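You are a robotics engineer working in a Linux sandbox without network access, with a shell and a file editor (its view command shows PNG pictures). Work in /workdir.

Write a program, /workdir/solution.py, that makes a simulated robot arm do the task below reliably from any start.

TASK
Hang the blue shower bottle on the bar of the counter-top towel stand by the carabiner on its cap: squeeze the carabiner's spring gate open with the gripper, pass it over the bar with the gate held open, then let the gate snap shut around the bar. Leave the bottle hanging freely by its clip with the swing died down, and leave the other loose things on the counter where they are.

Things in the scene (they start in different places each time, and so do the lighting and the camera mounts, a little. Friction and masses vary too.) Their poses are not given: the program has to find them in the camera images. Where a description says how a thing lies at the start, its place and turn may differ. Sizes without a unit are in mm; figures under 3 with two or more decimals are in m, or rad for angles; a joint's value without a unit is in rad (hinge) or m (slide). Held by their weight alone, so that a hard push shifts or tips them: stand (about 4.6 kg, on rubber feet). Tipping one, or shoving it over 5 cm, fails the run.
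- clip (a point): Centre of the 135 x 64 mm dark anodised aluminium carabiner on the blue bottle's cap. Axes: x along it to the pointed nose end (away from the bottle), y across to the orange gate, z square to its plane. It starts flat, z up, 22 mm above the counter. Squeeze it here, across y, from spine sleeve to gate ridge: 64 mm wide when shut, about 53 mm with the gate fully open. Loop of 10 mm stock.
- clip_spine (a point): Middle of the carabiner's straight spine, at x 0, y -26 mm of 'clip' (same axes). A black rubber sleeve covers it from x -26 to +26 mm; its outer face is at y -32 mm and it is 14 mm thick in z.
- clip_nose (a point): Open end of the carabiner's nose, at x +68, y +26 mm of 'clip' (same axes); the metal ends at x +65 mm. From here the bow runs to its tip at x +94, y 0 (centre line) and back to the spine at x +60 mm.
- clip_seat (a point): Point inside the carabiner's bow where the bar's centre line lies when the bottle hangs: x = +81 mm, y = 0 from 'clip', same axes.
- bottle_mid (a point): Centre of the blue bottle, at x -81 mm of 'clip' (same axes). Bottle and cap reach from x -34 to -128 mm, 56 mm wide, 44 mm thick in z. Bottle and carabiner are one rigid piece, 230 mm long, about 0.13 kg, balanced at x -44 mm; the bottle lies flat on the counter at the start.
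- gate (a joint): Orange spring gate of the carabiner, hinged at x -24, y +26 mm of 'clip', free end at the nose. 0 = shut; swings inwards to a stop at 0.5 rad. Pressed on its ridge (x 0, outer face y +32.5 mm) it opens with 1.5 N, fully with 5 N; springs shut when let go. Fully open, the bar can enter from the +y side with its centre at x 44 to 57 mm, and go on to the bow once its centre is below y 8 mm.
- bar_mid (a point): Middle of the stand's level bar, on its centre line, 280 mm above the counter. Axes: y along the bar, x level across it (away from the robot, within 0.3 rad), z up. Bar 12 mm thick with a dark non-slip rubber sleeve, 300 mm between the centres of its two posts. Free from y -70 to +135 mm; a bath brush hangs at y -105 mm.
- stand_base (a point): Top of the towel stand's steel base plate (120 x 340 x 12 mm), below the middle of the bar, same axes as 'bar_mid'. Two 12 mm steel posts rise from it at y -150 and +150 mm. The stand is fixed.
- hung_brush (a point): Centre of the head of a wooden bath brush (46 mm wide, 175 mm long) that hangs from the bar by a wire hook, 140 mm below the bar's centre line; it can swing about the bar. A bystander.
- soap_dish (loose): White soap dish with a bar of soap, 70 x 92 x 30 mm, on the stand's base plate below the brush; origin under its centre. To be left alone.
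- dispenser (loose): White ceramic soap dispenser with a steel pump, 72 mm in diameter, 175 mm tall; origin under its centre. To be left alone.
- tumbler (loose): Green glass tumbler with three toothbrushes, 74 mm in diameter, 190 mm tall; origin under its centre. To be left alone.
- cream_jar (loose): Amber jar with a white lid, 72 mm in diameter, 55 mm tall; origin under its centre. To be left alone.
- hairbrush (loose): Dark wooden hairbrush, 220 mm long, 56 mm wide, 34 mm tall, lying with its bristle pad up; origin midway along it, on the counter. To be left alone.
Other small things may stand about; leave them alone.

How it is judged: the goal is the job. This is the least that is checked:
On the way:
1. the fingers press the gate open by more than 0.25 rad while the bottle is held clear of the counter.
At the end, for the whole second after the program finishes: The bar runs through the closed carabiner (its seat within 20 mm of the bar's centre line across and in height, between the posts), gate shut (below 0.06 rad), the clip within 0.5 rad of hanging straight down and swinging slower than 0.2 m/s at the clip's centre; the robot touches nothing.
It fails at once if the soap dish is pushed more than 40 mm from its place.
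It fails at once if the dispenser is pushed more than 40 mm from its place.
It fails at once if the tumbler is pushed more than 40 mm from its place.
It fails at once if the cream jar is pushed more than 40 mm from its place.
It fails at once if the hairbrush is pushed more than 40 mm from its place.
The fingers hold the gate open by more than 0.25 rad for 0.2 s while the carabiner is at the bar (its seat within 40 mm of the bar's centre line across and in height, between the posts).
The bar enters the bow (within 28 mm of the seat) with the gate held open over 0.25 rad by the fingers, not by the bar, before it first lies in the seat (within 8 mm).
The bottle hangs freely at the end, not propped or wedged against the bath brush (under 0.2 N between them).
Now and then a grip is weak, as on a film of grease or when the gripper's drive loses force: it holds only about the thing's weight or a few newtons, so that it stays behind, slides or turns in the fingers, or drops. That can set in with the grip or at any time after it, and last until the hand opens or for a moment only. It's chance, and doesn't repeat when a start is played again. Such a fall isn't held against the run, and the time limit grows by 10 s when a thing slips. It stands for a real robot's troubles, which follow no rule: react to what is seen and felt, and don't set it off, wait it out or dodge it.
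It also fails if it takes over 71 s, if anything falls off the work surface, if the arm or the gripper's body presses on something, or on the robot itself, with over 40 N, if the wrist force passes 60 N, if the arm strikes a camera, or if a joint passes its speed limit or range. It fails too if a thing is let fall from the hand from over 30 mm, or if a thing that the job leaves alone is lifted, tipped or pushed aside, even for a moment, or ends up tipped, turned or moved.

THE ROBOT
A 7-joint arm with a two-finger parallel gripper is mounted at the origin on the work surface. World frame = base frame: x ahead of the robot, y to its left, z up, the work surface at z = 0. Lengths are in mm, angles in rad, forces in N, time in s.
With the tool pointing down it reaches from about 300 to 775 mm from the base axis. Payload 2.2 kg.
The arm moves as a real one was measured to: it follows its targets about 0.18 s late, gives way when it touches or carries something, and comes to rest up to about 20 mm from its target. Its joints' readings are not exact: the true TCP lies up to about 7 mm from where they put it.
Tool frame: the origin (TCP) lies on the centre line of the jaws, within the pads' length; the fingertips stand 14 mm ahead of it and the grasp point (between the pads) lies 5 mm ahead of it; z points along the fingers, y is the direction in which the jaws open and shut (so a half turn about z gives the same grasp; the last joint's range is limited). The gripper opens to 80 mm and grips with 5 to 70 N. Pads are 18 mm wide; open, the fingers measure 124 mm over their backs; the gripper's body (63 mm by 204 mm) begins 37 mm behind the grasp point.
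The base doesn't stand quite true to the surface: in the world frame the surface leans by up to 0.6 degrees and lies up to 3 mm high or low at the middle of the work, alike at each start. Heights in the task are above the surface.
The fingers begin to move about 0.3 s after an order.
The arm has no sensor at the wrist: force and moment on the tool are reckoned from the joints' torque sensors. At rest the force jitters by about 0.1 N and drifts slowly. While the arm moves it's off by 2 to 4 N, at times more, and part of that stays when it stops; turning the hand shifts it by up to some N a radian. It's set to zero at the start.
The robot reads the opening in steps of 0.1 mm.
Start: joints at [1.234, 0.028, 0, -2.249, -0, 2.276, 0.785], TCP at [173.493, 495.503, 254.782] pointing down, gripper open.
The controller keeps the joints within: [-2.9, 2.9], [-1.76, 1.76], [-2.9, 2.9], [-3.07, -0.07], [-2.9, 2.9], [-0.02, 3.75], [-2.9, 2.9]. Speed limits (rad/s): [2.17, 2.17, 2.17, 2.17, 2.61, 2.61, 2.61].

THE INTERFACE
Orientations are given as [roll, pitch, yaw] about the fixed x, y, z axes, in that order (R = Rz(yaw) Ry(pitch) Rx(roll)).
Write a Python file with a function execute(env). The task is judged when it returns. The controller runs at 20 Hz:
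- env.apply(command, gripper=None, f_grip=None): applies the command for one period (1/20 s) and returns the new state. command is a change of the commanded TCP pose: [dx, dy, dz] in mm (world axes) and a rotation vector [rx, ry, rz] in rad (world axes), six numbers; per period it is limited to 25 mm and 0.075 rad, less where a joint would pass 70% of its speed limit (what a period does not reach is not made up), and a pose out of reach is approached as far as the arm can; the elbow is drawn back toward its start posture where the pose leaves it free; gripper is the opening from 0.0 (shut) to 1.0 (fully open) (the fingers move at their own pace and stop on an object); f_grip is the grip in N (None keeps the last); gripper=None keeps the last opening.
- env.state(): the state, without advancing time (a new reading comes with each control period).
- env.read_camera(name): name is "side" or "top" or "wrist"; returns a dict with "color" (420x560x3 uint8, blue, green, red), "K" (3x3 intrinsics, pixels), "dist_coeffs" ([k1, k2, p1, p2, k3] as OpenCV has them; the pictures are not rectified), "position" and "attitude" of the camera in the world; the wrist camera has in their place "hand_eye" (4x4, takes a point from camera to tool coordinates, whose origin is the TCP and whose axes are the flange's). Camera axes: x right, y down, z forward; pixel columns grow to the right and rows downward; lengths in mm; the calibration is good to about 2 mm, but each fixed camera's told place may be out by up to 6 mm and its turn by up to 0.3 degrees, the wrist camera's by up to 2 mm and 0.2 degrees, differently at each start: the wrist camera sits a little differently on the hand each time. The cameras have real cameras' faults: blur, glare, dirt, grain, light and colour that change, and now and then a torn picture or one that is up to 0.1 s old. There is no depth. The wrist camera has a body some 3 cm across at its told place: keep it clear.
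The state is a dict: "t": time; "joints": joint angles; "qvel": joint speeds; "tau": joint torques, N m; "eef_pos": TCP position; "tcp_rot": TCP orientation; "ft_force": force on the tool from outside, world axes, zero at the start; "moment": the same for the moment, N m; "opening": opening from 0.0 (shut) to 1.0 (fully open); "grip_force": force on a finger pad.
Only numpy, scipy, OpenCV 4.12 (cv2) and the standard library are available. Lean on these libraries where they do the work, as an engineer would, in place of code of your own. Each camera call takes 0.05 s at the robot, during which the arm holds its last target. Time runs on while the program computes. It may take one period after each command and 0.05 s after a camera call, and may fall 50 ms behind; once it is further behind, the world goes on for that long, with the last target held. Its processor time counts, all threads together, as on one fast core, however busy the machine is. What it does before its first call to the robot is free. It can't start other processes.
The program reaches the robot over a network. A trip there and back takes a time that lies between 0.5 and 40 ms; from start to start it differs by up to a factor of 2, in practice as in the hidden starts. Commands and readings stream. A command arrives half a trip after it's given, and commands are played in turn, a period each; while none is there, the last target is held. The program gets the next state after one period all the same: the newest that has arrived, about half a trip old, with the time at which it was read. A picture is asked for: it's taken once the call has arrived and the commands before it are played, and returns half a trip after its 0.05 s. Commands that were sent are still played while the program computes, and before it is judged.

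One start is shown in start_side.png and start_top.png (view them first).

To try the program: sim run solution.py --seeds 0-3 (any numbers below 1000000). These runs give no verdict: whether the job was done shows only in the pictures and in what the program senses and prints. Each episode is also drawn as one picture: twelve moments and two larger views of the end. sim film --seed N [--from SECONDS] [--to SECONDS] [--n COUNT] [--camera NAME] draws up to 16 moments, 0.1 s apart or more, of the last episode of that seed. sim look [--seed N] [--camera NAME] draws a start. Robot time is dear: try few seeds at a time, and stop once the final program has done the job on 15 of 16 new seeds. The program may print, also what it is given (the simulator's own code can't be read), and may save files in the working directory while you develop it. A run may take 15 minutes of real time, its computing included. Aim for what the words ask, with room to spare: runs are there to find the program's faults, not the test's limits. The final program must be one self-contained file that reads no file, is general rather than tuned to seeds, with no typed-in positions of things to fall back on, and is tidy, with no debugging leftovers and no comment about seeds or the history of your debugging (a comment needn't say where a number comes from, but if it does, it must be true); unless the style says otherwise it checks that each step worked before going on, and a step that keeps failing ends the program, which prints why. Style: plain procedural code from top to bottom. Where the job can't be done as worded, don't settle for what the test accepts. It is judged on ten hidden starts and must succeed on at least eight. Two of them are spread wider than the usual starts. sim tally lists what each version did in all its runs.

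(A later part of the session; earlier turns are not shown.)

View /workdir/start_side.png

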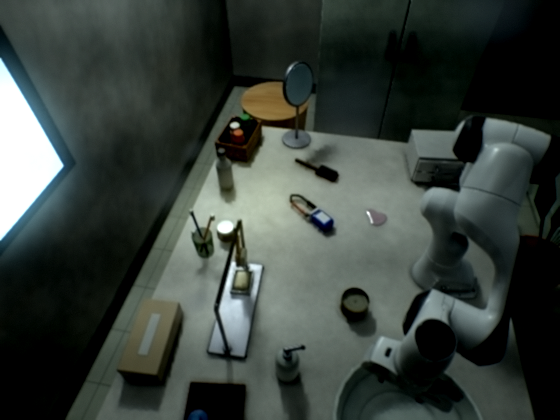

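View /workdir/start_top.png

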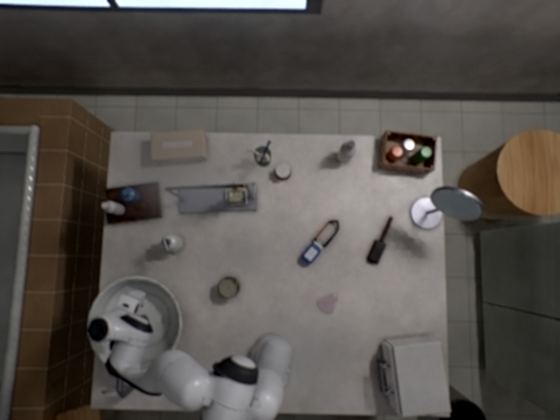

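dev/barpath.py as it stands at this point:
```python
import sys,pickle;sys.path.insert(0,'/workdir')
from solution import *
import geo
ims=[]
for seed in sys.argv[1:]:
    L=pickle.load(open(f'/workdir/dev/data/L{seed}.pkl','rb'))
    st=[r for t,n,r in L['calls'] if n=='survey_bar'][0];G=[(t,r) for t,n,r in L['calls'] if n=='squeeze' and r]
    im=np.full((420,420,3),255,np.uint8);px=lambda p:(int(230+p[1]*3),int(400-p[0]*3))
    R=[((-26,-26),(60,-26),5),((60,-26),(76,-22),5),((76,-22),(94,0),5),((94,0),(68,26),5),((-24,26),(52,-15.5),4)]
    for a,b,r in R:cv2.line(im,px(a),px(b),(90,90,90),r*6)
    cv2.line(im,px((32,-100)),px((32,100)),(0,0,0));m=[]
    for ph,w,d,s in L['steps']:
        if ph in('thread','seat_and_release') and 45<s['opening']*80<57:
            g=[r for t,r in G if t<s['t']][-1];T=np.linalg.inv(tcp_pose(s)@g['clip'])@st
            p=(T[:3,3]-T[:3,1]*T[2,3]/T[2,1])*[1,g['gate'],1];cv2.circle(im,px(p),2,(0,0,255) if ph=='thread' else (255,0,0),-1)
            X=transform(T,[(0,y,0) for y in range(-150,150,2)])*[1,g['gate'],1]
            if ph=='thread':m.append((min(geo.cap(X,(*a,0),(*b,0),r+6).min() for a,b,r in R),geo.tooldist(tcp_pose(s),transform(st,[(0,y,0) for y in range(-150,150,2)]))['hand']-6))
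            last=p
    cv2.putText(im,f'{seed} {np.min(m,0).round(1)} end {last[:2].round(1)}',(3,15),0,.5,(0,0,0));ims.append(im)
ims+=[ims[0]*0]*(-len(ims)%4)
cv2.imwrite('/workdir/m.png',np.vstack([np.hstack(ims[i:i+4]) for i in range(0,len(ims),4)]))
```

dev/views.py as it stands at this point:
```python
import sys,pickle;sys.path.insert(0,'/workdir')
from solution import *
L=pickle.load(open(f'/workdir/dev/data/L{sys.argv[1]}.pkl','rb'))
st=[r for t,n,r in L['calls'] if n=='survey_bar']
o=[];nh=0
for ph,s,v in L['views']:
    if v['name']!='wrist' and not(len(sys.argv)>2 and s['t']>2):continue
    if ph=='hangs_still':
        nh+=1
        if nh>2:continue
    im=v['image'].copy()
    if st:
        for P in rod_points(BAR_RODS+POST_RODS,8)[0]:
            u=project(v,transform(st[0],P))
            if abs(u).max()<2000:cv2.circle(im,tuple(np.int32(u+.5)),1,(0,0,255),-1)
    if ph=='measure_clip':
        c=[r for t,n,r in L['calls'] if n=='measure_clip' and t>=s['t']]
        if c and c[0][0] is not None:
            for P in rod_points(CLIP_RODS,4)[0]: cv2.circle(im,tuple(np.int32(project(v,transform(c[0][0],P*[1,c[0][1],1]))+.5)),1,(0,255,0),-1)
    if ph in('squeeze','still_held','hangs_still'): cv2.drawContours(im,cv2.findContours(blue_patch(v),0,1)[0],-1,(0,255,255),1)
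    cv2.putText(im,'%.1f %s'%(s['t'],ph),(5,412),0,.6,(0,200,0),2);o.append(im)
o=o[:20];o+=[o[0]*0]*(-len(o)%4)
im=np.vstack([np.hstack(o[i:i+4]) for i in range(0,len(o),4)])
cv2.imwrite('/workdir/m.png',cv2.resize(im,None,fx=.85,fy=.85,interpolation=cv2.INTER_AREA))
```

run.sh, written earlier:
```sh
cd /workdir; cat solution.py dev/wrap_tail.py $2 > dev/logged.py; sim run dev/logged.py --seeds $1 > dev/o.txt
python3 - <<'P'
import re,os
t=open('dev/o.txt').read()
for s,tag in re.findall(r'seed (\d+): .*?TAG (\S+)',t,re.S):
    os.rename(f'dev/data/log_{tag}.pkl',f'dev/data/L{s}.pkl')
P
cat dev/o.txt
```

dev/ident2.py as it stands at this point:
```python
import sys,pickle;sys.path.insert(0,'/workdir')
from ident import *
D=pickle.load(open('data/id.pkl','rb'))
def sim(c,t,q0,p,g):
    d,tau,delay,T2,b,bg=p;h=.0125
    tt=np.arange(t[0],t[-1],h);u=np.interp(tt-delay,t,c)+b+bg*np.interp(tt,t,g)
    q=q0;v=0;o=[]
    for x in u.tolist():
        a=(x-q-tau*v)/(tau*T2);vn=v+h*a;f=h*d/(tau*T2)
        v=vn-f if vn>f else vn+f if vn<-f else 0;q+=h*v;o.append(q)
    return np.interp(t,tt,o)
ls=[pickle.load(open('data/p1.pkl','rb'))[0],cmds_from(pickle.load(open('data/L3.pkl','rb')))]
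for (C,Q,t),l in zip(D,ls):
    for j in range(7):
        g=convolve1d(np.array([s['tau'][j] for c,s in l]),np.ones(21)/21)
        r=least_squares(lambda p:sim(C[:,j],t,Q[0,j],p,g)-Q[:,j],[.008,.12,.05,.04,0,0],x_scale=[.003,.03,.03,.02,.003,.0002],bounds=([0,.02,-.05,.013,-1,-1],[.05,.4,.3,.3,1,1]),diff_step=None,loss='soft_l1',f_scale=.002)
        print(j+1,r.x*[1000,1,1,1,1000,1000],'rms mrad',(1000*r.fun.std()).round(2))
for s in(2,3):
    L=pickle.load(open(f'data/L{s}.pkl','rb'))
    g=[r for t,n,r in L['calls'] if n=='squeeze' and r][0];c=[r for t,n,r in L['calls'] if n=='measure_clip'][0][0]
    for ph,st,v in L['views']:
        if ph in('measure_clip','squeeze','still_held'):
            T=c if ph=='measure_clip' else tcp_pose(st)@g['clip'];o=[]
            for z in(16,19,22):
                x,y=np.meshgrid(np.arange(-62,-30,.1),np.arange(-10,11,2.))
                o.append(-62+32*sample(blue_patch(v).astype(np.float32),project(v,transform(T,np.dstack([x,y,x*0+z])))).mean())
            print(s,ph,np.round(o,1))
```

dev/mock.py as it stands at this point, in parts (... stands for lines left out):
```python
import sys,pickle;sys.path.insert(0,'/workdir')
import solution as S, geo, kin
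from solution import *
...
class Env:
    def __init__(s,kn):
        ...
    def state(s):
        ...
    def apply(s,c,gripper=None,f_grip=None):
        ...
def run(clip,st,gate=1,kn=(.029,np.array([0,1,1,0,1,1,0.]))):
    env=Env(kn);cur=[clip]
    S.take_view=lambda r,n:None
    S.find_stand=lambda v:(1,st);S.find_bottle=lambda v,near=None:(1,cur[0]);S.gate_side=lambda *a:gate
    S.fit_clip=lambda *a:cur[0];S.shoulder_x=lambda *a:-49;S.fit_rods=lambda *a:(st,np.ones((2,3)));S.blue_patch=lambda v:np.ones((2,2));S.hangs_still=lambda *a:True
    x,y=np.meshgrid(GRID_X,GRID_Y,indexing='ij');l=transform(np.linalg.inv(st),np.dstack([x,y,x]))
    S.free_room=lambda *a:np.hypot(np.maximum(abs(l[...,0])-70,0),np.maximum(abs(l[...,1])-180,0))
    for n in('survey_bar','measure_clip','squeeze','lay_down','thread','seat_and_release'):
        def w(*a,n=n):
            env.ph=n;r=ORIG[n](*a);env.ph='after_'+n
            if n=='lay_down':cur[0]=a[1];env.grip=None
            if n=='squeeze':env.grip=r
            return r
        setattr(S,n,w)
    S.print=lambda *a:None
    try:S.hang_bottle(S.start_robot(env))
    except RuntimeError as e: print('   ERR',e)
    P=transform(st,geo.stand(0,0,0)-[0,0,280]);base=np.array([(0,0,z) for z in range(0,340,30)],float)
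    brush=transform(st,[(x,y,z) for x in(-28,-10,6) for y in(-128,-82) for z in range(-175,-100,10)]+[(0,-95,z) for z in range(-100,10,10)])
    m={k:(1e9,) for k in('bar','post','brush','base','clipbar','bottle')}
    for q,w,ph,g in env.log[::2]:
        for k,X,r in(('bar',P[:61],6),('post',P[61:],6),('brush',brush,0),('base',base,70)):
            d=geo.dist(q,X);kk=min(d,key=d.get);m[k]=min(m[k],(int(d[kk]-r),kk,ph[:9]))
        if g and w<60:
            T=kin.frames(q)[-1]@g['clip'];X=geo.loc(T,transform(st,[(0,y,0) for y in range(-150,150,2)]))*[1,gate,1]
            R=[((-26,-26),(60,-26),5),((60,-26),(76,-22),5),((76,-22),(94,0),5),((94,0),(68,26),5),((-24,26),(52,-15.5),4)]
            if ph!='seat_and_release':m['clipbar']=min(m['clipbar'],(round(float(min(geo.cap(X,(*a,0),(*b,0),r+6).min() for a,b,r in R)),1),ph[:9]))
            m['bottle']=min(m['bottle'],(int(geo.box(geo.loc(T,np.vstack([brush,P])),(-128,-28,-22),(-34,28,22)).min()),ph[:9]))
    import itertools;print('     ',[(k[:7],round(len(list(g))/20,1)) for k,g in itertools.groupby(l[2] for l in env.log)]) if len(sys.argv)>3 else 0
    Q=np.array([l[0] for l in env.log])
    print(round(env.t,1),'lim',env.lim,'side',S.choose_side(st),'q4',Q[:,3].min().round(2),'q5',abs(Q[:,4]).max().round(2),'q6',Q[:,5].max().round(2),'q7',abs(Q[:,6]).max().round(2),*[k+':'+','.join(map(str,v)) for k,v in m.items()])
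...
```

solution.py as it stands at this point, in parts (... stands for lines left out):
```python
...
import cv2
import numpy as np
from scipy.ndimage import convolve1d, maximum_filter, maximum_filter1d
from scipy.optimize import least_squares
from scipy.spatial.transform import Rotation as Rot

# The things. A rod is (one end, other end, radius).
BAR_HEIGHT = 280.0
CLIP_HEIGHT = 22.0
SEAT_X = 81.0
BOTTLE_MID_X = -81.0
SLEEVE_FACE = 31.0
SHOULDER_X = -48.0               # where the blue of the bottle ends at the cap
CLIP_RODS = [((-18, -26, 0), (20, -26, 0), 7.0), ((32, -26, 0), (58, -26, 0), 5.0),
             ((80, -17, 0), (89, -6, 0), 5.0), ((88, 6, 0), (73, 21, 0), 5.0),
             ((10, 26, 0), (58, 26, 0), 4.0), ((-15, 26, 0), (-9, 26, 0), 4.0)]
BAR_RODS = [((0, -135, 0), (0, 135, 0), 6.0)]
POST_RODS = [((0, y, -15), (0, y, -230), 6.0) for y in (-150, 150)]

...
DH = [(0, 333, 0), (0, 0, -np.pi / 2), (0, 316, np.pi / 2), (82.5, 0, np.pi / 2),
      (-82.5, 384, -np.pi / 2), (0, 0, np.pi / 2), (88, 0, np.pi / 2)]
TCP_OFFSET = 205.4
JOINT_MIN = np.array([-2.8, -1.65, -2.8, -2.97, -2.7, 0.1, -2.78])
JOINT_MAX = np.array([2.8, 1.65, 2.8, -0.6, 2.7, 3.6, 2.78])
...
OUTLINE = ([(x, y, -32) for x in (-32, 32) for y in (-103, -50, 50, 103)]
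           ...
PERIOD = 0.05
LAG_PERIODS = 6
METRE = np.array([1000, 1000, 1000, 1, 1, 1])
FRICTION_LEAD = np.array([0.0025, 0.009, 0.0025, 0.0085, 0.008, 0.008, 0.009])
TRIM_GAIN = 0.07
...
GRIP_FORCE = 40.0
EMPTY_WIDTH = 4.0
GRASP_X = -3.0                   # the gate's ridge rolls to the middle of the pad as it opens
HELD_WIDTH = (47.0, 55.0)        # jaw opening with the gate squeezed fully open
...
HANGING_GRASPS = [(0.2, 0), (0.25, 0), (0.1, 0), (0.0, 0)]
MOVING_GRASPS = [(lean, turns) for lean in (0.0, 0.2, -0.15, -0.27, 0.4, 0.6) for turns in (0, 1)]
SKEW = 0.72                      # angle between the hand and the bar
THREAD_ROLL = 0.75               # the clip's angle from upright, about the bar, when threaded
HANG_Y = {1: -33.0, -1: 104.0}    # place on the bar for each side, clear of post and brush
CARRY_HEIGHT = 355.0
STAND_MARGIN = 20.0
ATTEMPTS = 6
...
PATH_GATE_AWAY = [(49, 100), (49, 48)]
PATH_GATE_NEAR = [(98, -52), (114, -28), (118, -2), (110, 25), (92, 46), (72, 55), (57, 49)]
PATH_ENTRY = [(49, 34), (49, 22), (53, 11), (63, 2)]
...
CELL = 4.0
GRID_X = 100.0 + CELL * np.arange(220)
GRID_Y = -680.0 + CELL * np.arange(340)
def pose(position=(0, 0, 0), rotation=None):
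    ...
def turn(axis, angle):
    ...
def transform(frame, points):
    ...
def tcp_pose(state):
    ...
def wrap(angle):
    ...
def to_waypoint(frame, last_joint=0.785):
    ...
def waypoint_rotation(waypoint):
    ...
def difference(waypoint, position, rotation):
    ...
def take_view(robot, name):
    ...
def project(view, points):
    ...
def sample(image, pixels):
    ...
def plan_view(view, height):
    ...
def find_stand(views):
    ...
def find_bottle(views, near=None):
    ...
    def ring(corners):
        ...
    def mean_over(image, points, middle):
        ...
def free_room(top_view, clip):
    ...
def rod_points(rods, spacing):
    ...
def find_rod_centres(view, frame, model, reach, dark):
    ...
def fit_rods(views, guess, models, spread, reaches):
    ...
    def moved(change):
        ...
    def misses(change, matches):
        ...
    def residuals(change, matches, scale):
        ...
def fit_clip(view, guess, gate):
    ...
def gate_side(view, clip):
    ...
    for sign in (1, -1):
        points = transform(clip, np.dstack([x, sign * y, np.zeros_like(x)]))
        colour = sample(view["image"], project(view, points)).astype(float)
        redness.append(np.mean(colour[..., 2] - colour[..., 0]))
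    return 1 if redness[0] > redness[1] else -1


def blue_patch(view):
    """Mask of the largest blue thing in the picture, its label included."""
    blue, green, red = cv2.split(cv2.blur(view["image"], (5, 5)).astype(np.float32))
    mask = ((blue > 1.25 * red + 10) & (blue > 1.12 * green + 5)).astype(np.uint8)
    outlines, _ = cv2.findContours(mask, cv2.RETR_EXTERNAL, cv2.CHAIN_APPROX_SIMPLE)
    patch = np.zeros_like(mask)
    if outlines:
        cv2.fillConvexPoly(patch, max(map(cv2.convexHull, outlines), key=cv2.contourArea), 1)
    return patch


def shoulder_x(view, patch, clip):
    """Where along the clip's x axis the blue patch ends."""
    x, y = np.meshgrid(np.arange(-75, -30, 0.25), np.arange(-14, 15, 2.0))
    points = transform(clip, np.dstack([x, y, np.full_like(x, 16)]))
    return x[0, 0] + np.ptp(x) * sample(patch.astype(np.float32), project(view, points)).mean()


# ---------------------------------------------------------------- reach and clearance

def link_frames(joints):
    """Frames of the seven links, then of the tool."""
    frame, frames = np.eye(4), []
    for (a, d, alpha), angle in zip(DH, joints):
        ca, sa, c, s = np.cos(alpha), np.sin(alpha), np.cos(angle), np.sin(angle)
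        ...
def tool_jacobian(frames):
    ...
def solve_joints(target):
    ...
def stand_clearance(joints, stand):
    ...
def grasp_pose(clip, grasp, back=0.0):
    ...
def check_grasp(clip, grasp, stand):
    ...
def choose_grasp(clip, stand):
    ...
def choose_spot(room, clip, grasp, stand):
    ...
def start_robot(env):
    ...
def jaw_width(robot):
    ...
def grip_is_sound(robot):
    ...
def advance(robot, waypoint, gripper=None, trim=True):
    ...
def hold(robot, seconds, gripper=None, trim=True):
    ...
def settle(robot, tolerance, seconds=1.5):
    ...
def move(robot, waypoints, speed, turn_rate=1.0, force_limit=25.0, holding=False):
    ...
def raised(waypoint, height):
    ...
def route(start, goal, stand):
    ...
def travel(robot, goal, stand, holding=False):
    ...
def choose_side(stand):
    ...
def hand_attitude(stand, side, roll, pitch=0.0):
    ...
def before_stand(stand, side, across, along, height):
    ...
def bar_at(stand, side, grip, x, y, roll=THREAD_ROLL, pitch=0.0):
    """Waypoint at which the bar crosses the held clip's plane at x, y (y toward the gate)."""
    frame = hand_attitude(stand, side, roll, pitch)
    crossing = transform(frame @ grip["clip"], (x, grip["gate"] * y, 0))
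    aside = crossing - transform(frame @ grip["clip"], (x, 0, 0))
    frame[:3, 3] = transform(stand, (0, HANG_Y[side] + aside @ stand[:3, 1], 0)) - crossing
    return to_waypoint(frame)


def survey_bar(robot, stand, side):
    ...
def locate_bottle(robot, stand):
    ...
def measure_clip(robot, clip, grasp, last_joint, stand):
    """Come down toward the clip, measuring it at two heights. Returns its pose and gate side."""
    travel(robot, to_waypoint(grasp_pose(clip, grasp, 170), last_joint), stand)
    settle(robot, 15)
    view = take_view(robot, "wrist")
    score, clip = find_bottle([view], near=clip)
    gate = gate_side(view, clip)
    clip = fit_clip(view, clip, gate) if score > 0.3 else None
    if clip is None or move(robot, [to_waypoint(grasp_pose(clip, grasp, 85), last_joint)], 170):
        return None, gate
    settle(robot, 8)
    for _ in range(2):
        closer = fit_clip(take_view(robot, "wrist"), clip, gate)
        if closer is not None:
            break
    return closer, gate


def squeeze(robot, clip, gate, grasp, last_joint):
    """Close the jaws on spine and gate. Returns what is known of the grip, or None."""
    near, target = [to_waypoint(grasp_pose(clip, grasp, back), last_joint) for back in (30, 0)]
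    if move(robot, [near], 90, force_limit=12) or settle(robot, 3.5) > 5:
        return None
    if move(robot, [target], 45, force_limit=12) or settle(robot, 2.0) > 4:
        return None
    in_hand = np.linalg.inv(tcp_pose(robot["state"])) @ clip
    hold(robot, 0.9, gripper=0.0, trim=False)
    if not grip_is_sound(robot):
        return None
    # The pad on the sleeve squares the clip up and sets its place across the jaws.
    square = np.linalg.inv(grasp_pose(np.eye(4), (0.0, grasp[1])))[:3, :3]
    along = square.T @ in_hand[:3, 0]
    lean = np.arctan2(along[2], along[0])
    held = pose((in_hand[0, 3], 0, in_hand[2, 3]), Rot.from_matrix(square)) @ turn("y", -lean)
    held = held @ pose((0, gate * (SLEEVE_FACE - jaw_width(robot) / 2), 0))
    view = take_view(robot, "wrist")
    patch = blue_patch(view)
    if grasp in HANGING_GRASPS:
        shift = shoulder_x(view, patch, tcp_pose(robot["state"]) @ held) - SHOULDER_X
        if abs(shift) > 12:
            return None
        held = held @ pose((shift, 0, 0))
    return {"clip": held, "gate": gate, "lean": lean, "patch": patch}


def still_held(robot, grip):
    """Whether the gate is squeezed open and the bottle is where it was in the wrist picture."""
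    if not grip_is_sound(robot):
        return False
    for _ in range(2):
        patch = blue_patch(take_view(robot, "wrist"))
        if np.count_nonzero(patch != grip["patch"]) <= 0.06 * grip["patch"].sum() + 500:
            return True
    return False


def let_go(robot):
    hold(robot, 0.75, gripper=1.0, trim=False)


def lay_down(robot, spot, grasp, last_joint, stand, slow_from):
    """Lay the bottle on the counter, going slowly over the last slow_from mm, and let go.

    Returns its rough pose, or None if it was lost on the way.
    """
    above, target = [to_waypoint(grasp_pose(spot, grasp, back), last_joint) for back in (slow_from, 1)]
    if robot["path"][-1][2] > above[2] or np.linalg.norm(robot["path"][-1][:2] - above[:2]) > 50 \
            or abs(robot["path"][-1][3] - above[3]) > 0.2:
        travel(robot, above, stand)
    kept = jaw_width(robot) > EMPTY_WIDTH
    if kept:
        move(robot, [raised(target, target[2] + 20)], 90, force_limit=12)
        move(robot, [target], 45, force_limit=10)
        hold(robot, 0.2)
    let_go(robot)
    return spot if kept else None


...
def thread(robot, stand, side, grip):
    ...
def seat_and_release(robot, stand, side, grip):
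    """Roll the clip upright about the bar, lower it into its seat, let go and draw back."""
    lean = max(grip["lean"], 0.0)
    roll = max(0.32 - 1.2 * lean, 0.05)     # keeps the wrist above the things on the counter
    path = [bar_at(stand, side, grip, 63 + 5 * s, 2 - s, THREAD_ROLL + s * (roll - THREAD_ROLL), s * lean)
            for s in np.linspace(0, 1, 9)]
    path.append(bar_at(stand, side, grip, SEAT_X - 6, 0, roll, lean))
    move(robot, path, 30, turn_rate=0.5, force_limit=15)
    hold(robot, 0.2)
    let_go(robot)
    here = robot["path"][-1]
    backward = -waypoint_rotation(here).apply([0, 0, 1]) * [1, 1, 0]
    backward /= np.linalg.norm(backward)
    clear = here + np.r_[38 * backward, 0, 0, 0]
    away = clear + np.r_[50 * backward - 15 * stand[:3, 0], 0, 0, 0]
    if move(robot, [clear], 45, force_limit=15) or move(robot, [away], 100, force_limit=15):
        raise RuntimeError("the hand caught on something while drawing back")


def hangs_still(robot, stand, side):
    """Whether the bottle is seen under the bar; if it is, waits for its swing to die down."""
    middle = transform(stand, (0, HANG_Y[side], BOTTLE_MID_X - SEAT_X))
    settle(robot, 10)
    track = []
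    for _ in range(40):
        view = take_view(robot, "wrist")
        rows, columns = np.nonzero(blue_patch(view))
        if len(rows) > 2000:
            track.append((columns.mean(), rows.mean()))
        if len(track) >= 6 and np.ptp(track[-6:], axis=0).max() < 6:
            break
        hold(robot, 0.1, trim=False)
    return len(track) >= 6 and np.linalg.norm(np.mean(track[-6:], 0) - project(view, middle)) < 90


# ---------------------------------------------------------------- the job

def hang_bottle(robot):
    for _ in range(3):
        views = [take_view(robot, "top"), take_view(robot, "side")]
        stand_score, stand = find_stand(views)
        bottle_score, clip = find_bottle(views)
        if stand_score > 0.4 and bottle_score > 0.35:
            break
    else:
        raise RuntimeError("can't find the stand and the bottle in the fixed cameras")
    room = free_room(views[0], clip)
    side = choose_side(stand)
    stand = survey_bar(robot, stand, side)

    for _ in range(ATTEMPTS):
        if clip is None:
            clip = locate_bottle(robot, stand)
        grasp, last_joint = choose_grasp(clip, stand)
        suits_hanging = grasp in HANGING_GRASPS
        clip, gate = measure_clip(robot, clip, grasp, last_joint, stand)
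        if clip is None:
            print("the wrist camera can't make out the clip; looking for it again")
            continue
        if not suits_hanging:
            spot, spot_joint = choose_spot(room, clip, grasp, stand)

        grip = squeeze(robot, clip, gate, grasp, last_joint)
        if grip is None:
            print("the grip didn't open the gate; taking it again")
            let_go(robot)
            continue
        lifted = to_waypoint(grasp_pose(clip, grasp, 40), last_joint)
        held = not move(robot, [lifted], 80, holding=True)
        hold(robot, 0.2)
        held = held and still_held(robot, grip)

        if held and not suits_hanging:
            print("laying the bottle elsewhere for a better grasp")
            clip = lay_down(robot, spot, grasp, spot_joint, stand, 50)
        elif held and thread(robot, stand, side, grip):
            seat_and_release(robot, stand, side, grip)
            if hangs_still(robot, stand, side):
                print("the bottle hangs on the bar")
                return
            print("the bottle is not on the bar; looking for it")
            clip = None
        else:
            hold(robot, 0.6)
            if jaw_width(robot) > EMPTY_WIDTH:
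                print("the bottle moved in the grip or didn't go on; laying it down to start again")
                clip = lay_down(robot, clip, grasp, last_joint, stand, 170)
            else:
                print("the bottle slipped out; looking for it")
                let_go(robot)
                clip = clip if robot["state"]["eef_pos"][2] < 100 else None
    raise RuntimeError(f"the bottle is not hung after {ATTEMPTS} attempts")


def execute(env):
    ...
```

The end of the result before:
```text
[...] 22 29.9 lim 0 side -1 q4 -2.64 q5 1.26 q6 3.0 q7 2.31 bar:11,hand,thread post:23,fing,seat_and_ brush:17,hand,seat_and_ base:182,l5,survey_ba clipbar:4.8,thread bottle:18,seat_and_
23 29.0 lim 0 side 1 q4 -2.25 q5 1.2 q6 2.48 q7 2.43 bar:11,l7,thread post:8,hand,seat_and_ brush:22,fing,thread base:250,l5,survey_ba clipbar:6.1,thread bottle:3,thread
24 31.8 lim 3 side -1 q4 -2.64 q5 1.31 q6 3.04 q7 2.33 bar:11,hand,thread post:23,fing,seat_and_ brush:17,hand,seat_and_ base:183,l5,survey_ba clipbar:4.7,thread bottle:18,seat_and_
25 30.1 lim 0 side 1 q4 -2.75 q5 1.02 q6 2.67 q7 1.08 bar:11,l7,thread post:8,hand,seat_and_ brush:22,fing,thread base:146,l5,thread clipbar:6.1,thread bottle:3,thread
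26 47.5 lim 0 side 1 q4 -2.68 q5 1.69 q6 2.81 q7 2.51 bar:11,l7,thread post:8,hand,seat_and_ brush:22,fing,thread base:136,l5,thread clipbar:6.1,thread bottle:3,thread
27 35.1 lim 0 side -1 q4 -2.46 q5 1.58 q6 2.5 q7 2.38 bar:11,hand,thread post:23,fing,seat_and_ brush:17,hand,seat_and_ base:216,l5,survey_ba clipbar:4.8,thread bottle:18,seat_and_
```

```bash
cd /workdir; sed -i 's/aside = crossing - transform(frame @ grip\["clip"\], (x, 0, 0))/aside = crossing - transform(frame @ grip["clip"], (60, 0, 0))/' solution.py; bash dev/run.sh 6,9,16,26 | grep -v -e find_ -e fit_rods; cd dev; python3 barpath.py 6 9 16 26
```

View /workdir/m.png

```text
seed 6: ran (58.19 s, 0.56 s of it while the program computed)
  peaks (forces smoothed over 0.04 s; joint_speed as a share of its limit): {'wrist_N': 5.98, 'joint_speed': 0.56}
  printed:
    9.8 survey_bar [459.91, -171.28, 280.72, -0.0, 0.01, 0.08]
    9.8 choose_grasp [[0.0, 1], 0.11]
    17.4 measure_clip [[589.08, 234.14, 32.05, -0.0, 0.01, 1.03], 1]
    17.4 choose_spot [[520.0, 240.0, 22.0, 0.0, 0.0, 2.36], -1.14]
    18.9 settle 2.21
    20.4 settle 1.02
    21.4 squeeze {'clip': [2.89, -5.14, 6.04, 3.14, -0.0, 0.0], 'gate': 1, 'lean': -0.0}
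    22.4 still_held True
    laying the bottle elsewhere for a better grasp
    27.7 lay_down [520.0, 240.0, 22.0, 0.0, 0.0, 2.36]
    27.7 choose_grasp [[0.2, 0], 2.46]
    35.1 measure_clip [[522.98, 237.34, 32.81, 0.01, 0.01, 2.36], 1]
    36.5 settle 2.34
    38.2 settle 0.47
    39.2 squeeze {'clip': [-0.06, 4.99, 4.77, 3.14, 0.2, 3.14], 'gate': 1, 'lean': 0.2}
    40.2 still_held True
    45.1 still_held True
    48.8 settle 1.81
    48.9 still_held True
    50.7 thread True
    55.2 seat_and_release None
    56.9 hangs_still True
    the bottle hangs on the bar
    TAG 443.66
seed 9: stopped at 71.00 s: out of time (71.0 s, 0.64 s of it while the program computed)
  peaks (forces smoothed over 0.04 s; joint_speed as a share of its limit): {'wrist_N': 3.38, 'joint_speed': 0.44}
  printed:
    8.9 survey_bar [456.3, -55.58, 280.39, -0.01, 0.02, 0.29]
    8.9 choose_grasp [[0.2, 0], -0.0]
    15.2 measure_clip [[633.03, 75.71, 29.52, 0.01, 0.01, -2.46], 1]
    16.7 settle 2.56
    18.1 settle 0.75
    19.1 squeeze {'clip': [0.29, 5.14, 4.7, 3.14, 0.2, 3.14], 'gate': 1, 'lean': 0.2}
    20.1 still_held True
    25.4 still_held False
    25.4 thread False
    the bottle moved in the grip or didn't go on; laying it down to start again
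    33.6 lay_down [633.03, 75.71, 29.52, 0.01, 0.01, -2.46]
    33.6 choose_grasp [[0.2, 0], -0.07]
    37.1 measure_clip [[633.8, 72.92, 29.56, 0.0, 0.01, -2.44], 1]
    38.5 settle 2.01
    40.0 settle 0.78
    41.0 squeeze {'clip': [1.34, 5.43, 4.8, 3.14, 0.2, 3.14], 'gate': 1, 'lean': 0.2}
    42.0 still_held True
    47.3 still_held False
    47.3 thread False
    the bottle moved in the grip or didn't go on; laying it down to start again
    55.5 lay_down [633.8, 72.92, 29.56, 0.0, 0.01, -2.44]
    55.5 choose_grasp [[0.2, 0], -0.1]
    59.0 measure_clip [[635.17, 70.55, 29.48, 0.0, 0.01, -2.41], 1]
    60.5 settle 2.01
    61.9 settle 0.76
    62.9 squeeze {'clip': [1.63, 5.43, 4.88, 3.14, 0.2, 3.14], 'gate': 1, 'lean': 0.2}
    63.9 still_held True
    69.2 still_held False
    69.2 thread False
    the bottle moved in the grip or didn't go on; laying it down to start again
    TAG 416.97
seed 16: ran (38.6 s, 0.54 s of it while the program computed)
  peaks (forces smoothed over 0.04 s; joint_speed as a share of its limit): {'wrist_N': 3.15, 'joint_speed': 0.44}
  printed:
    9.2 survey_bar [635.84, -142.73, 280.7, -0.0, 0.0, 0.02]
    9.2 choose_grasp [[0.2, 0], 2.17]
    15.4 measure_clip [[455.06, 300.82, 32.1, 0.01, 0.01, 2.92], 1]
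    16.8 settle 1.99
    18.2 settle 0.98
    19.1 squeeze {'clip': [-1.11, 4.99, 4.14, 3.14, 0.2, 3.14], 'gate': 1, 'lean': 0.2}
    20.1 still_held True
    25.6 still_held True
    29.6 settle 2.8
    29.7 still_held True
    31.5 thread True
    36.0 seat_and_release None
    37.3 hangs_still True
    the bottle hangs on the bar
    TAG 417.50
seed 26: ran (52.87 s, 0.73 s of it while the program computed)
  peaks (forces smoothed over 0.04 s; joint_speed as a share of its limit): {'wrist_N': 5.84, 'joint_speed': 0.47}
  printed:
    6.9 survey_bar [504.87, 199.98, 293.04, 0.01, -0.01, 0.23]
    7.0 choose_grasp [[-0.27, 0], 2.06]
    15.4 measure_clip [[594.21, -81.61, 28.87, 0.01, 0.0, 1.18], 1]
    15.5 choose_spot [[560.0, -160.0, 22.0, 0.0, 0.0, 1.57], 1.67]
    17.1 settle 1.6
    18.5 settle 0.82
    19.5 squeeze {'clip': [-3.12, 4.32, 6.56, 3.14, -0.27, 3.14], 'gate': 1, 'lean': -0.27}
    20.5 still_held True
    laying the bottle elsewhere for a better grasp
    25.3 lay_down [560.0, -160.0, 22.0, 0.0, 0.0, 1.57]
    25.3 choose_grasp [[0.2, 0], 2.51]
    31.0 measure_clip [[562.47, -157.15, 29.14, 0.0, -0.0, 1.55], 1]
    32.5 settle 1.04
    34.0 settle 1.52
    35.0 squeeze {'clip': [-0.05, 5.29, 4.94, 3.14, 0.2, 3.14], 'gate': 1, 'lean': 0.2}
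    36.0 still_held True
    41.8 still_held True
    43.6 settle 1.83
    43.7 still_held True
    45.4 thread True
    49.9 seat_and_release None
    51.6 hangs_still True
    the bottle hangs on the bar
    TAG 443.16
seed 6 drawn, picture: /workdir/pics/film_42_6.png
seed 9 drawn, picture: /workdir/pics/film_42_9.png
seed 16 drawn, picture: /workdir/pics/film_42_16.png
seed 26 drawn, picture: /workdir/pics/film_42_26.png
4 run
```

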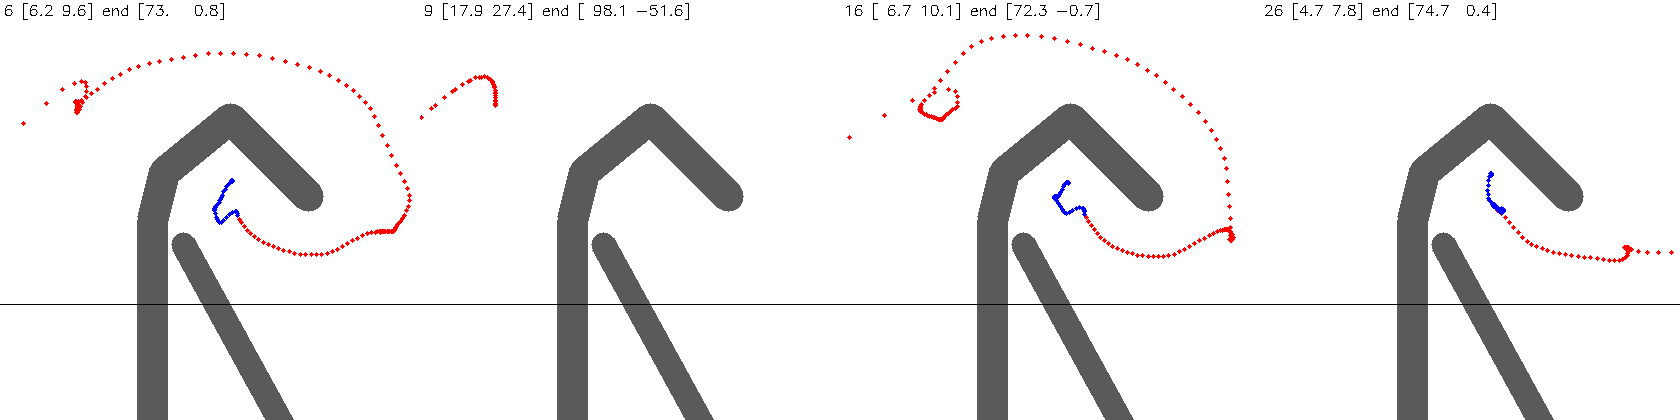

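```bash
cd /workdir/dev; python3 views.py 9
```

View /workdir/m.png

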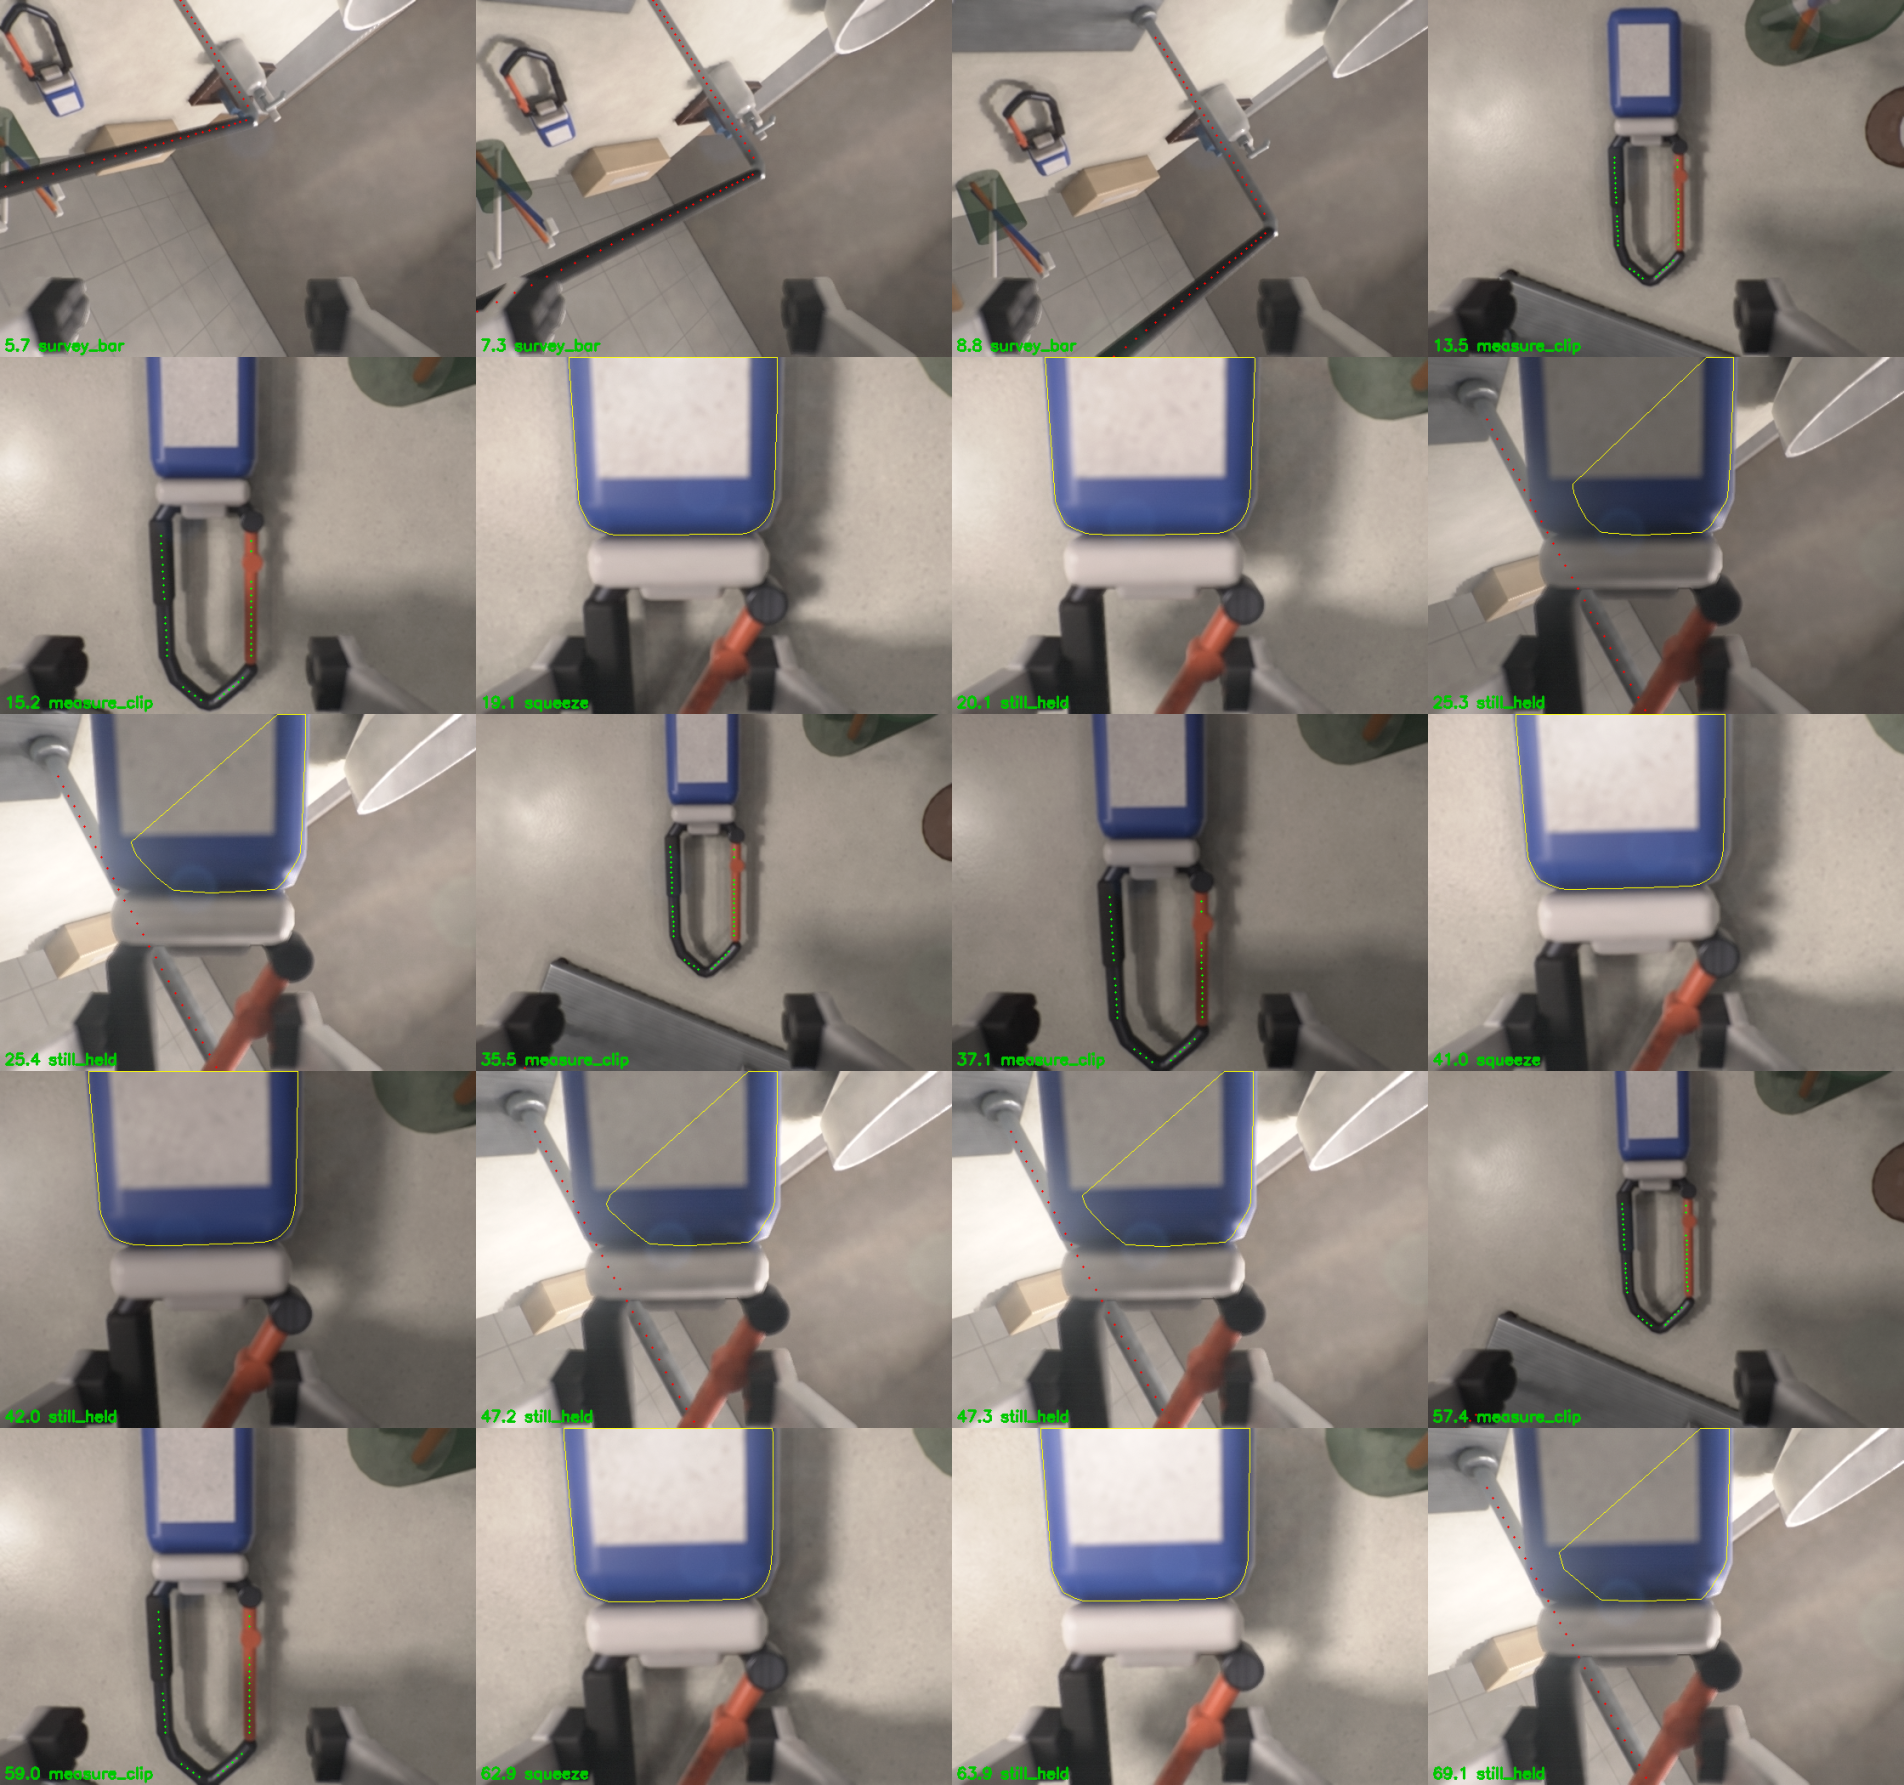

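```bash
cd /workdir; python3 - <<'E'
s=open('solution.py').read()
def rep(a,b):
    global s
    assert a in s,a
    s=s.replace(a,b)
def between(a,b,new):
    global s
    i=s.index(a);j=s.index(b,i);s=s[:i]+new+s[j:]
between("def blue_patch","# ---------------------------------------------------------------- reach",'''def blueness(view):
    blue, _, red = cv2.split(cv2.blur(view["image"], (3, 3)).astype(np.float32))
    return (blue - red) / (blue + red + 20)


def shoulder_shift(view, clip):
    """How far along the clip the bottle's shoulder is from where this pose puts it; inf if unseen."""
    x, y = np.meshgrid(np.arange(-20, 20, 0.25), np.arange(-14, 15, 1.0))
    points = transform(clip, np.dstack([x + SHOULDER_X, y, np.full_like(x, SHOULDER_Z)]))
    profile = sample(blueness(view), project(view, points)).mean(0)
    fall = profile[:-12] - profile[12:]
    return x[0, fall.argmax() + 6] if fall.max() > 0.04 else np.inf


''')
rep("SHOULDER_X = -48.0               # where","SHOULDER_X, SHOULDER_Z = -48, 16  # where")
between('''    view = take_view(robot, "wrist")
    patch''','def let_go','''    if grasp in HANGING_GRASPS:
        shift = shoulder_shift(take_view(robot, "wrist"), tcp_pose(robot["state"]) @ held)
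        if abs(shift) > 12:
            return None
        held = held @ pose((shift, 0, 0))
    return {"clip": held, "gate": gate, "lean": lean}


def still_held(robot, grip):
    """Whether the gate is squeezed open and the bottle has not slid or turned in the fingers."""
    for _ in range(2):
        view = take_view(robot, "wrist")
        if abs(shoulder_shift(view, tcp_pose(robot["env"].state()) @ grip["clip"])) < 1.6:
            return grip_is_sound(robot)
    return False


''')
between('''        hold(robot, 0.2)
        held = held and still_held''','''            print("laying''','''        hold(robot, 0.2)
        held = held and (still_held(robot, grip) if suits_hanging else grip_is_sound(robot))

        if held and not suits_hanging:
''')
between("def hangs_still","# ---------------------------------------------------------------- the job",'''def blue_centre(view, near):
    """Centre of the blue in the picture about the pixel near, or None if there is little."""
    blue = blueness(view)
    rows, columns = np.indices(blue.shape)
    about = np.hypot(columns - near[0], rows - near[1]) < 150
    weight = np.clip(blue - np.percentile(blue, 40) - 0.07, 0, 0.08) * about
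    if np.count_nonzero(weight) < 2000:
        return None
    return np.array([np.average(columns, weights=weight), np.average(rows, weights=weight)])


def hangs_still(robot, stand, side):
    """Whether the bottle is seen under the bar; if it is, waits for its swing to die down."""
    middle = transform(stand, (0, HANG_Y[side], BOTTLE_MID_X - SEAT_X))
    settle(robot, 10)
    track = []
    for count in range(30):
        view = take_view(robot, "wrist")
        expected = project(view, middle)
        centre = blue_centre(view, expected)
        if centre is not None:
            track.append(centre - expected)
        elif count > 3 and not track:
            break
        if len(track) >= 6 and np.ptp(track[-6:], axis=0).max() < 10:
            break
        hold(robot, 0.1, trim=False)
    return len(track) >= 6 and np.linalg.norm(np.mean(track[-6:], 0)) < 90


''')
open('solution.py','w').write(s)
E
cd dev; sed -i "s/S.shoulder_x=lambda \*a:-49/S.shoulder_shift=lambda *a:0/" mock.py; sed -i '/blue_patch/d' views.py; cat > t3.py <<'E'
import sys,pickle,glob;sys.path.insert(0,'/workdir')
from solution import *
np.set_printoptions(precision=1,suppress=True,linewidth=170)
for s in sys.argv[1:]:
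    L=pickle.load(open(f'data/L{s}.pkl','rb'))
    G=[(t,r) for t,n,r in L['calls'] if n=='squeeze' and r];st=[r for t,n,r in L['calls'] if n=='survey_bar'][0];o=[];h=[]
    for ph,x,v in L['views']:
        if ph in('squeeze','still_held'):
            g=[r for t,r in G if t<x['t']+.3]
            if g:o.append((ph[:2],float(shoulder_shift(v,tcp_pose(x)@g[-1]['clip']))))
        if ph=='hangs_still':
            e=project(v,transform(st,(0,HANG_Y[choose_side(st)],-162)));c=blue_centre(v,e);h.append(c-e if c is not None else (np.nan,)*2)
    print(s,o);print(np.array(h).T)
E
python3 t3.py 2 3 6 7 8 9 11 16 26
```

```text
2 [('sq', -5.5), ('st', -5.75), ('st', -4.5), ('st', -4.25)]
[[  2.6   2.6   1.8   2.5   2.5   3. ]
 [-15.5 -15.5 -16.9 -15.5 -15.6 -15.4]]
3 [('sq', -6.75), ('st', -7.25), ('st', -6.75), ('st', -6.75)]
[[ 22.3  14.9  10.8  16.4  22.4  21.3  13.3  14.8  18.9  21.   17.2  14.9  17.5  19.1  18.8  16.7]
 [ -9.5 -11.3 -12.1 -11.3  -9.6  -9.8 -11.4 -11.5 -10.4  -9.9 -10.8 -11.3 -11.1 -10.5 -10.5 -11. ]]
6 [('sq', inf), ('st', inf), ('sq', 0.25), ('st', 0.0), ('st', 0.0), ('st', -0.25)]
[[ 8.   2.6 10.1  7.   9.6  7.1]
 [ 2.8 18.4 -1.6  6.5 -2.3  6. ]]
7 [('sq', -5.25), ('st', -5.5), ('st', -5.5), ('st', -5.5)]
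[[20.4 16.4 13.6 16.5 18.3 17.6 16.7 16.4 16.3]
 [-3.9 -4.4 -5.4 -4.9 -4.  -4.5 -4.5 -4.5 -4.3]]
8 [('sq', -4.25), ('st', -4.5), ('st', -4.0), ('st', -4.0)]
[[-20.6 -20.4 -20.4 -20.4 -20.4 -20.4]
 [-22.  -22.1 -22.  -22.  -22.  -22.2]]
9 [('sq', -0.25), ('st', -0.25), ('st', 0.75), ('st', 0.75), ('sq', -0.25), ('st', -0.25), ('st', 0.75), ('st', 0.5), ('sq', 0.0), ('st', -0.25), ('st', 0.75), ('st', 0.75)]
[]
11 [('sq', inf), ('st', inf), ('sq', -4.5), ('st', -4.5), ('st', -4.25), ('st', -4.25)]
[[-22.9 -22.9 -23.1 -22.8 -22.1 -21.8]
 [-16.7 -16.6 -16.3 -16.2 -16.4 -16.5]]
16 [('sq', -0.25), ('st', -0.5), ('st', 0.0), ('st', -0.25)]
[[  8.2   8.3   8.1   8.1   8.1   8.1]
 [-12.7 -12.6 -12.7 -12.7 -12.7 -12.7]]
26 [('sq', -1.0), ('st', -1.75), ('sq', 0.0), ('st', 0.0), ('st', 0.75), ('st', -2.75)]
[[-19.7 -20.  -19.4 -19.4 -19.3 -19.2 -19.4 -19.4]
 [-11.8 -11.8 -11.7 -13.2 -11.9 -11.9 -12.1 -11.6]]
```

```bash
cd /workdir/dev; cat > t4.py <<'E'
import sys,pickle,glob;sys.path.insert(0,'/workdir')
from solution import *
o=[]
for s in sys.argv[1:]:
    L=pickle.load(open(f'data/L{s}.pkl','rb'))
    G=[(t,r) for t,n,r in L['calls'] if n=='squeeze' and r][-1];im=np.full((300,560,3),255,np.uint8);k=0
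    for ph,st,v in L['views']:
        if ph in('squeeze','still_held') and st['t']>G[0]-.3:
            x,y=np.meshgrid(np.arange(-75,-33,.25),np.arange(-14,15,1.))
            p=sample(blueness(v),project(v,transform(tcp_pose(st)@G[1]['clip'],np.dstack([x,y,x*0+16])))).mean(0)
            cv2.polylines(im,[np.int32(np.c_[(x[0]+75)*13,250-p*400])],False,[(0,0,0),(0,0,255),(0,160,0),(255,0,0),(200,0,200)][k%5]);k+=1;last=v
    for g in range(0,42,5):cv2.line(im,(g*13,0),(g*13,300),(200,)*3)
    cv2.putText(im,s,(5,20),0,.7,(0,0,0));o.append(np.vstack([im,last['image'][:300]]))
cv2.imwrite('../m.png',np.vstack([np.hstack(o[i:i+3]) for i in range(0,len(o),3)]))
E
python3 t4.py 26 9 2 6 16 7
```

View /workdir/m.png

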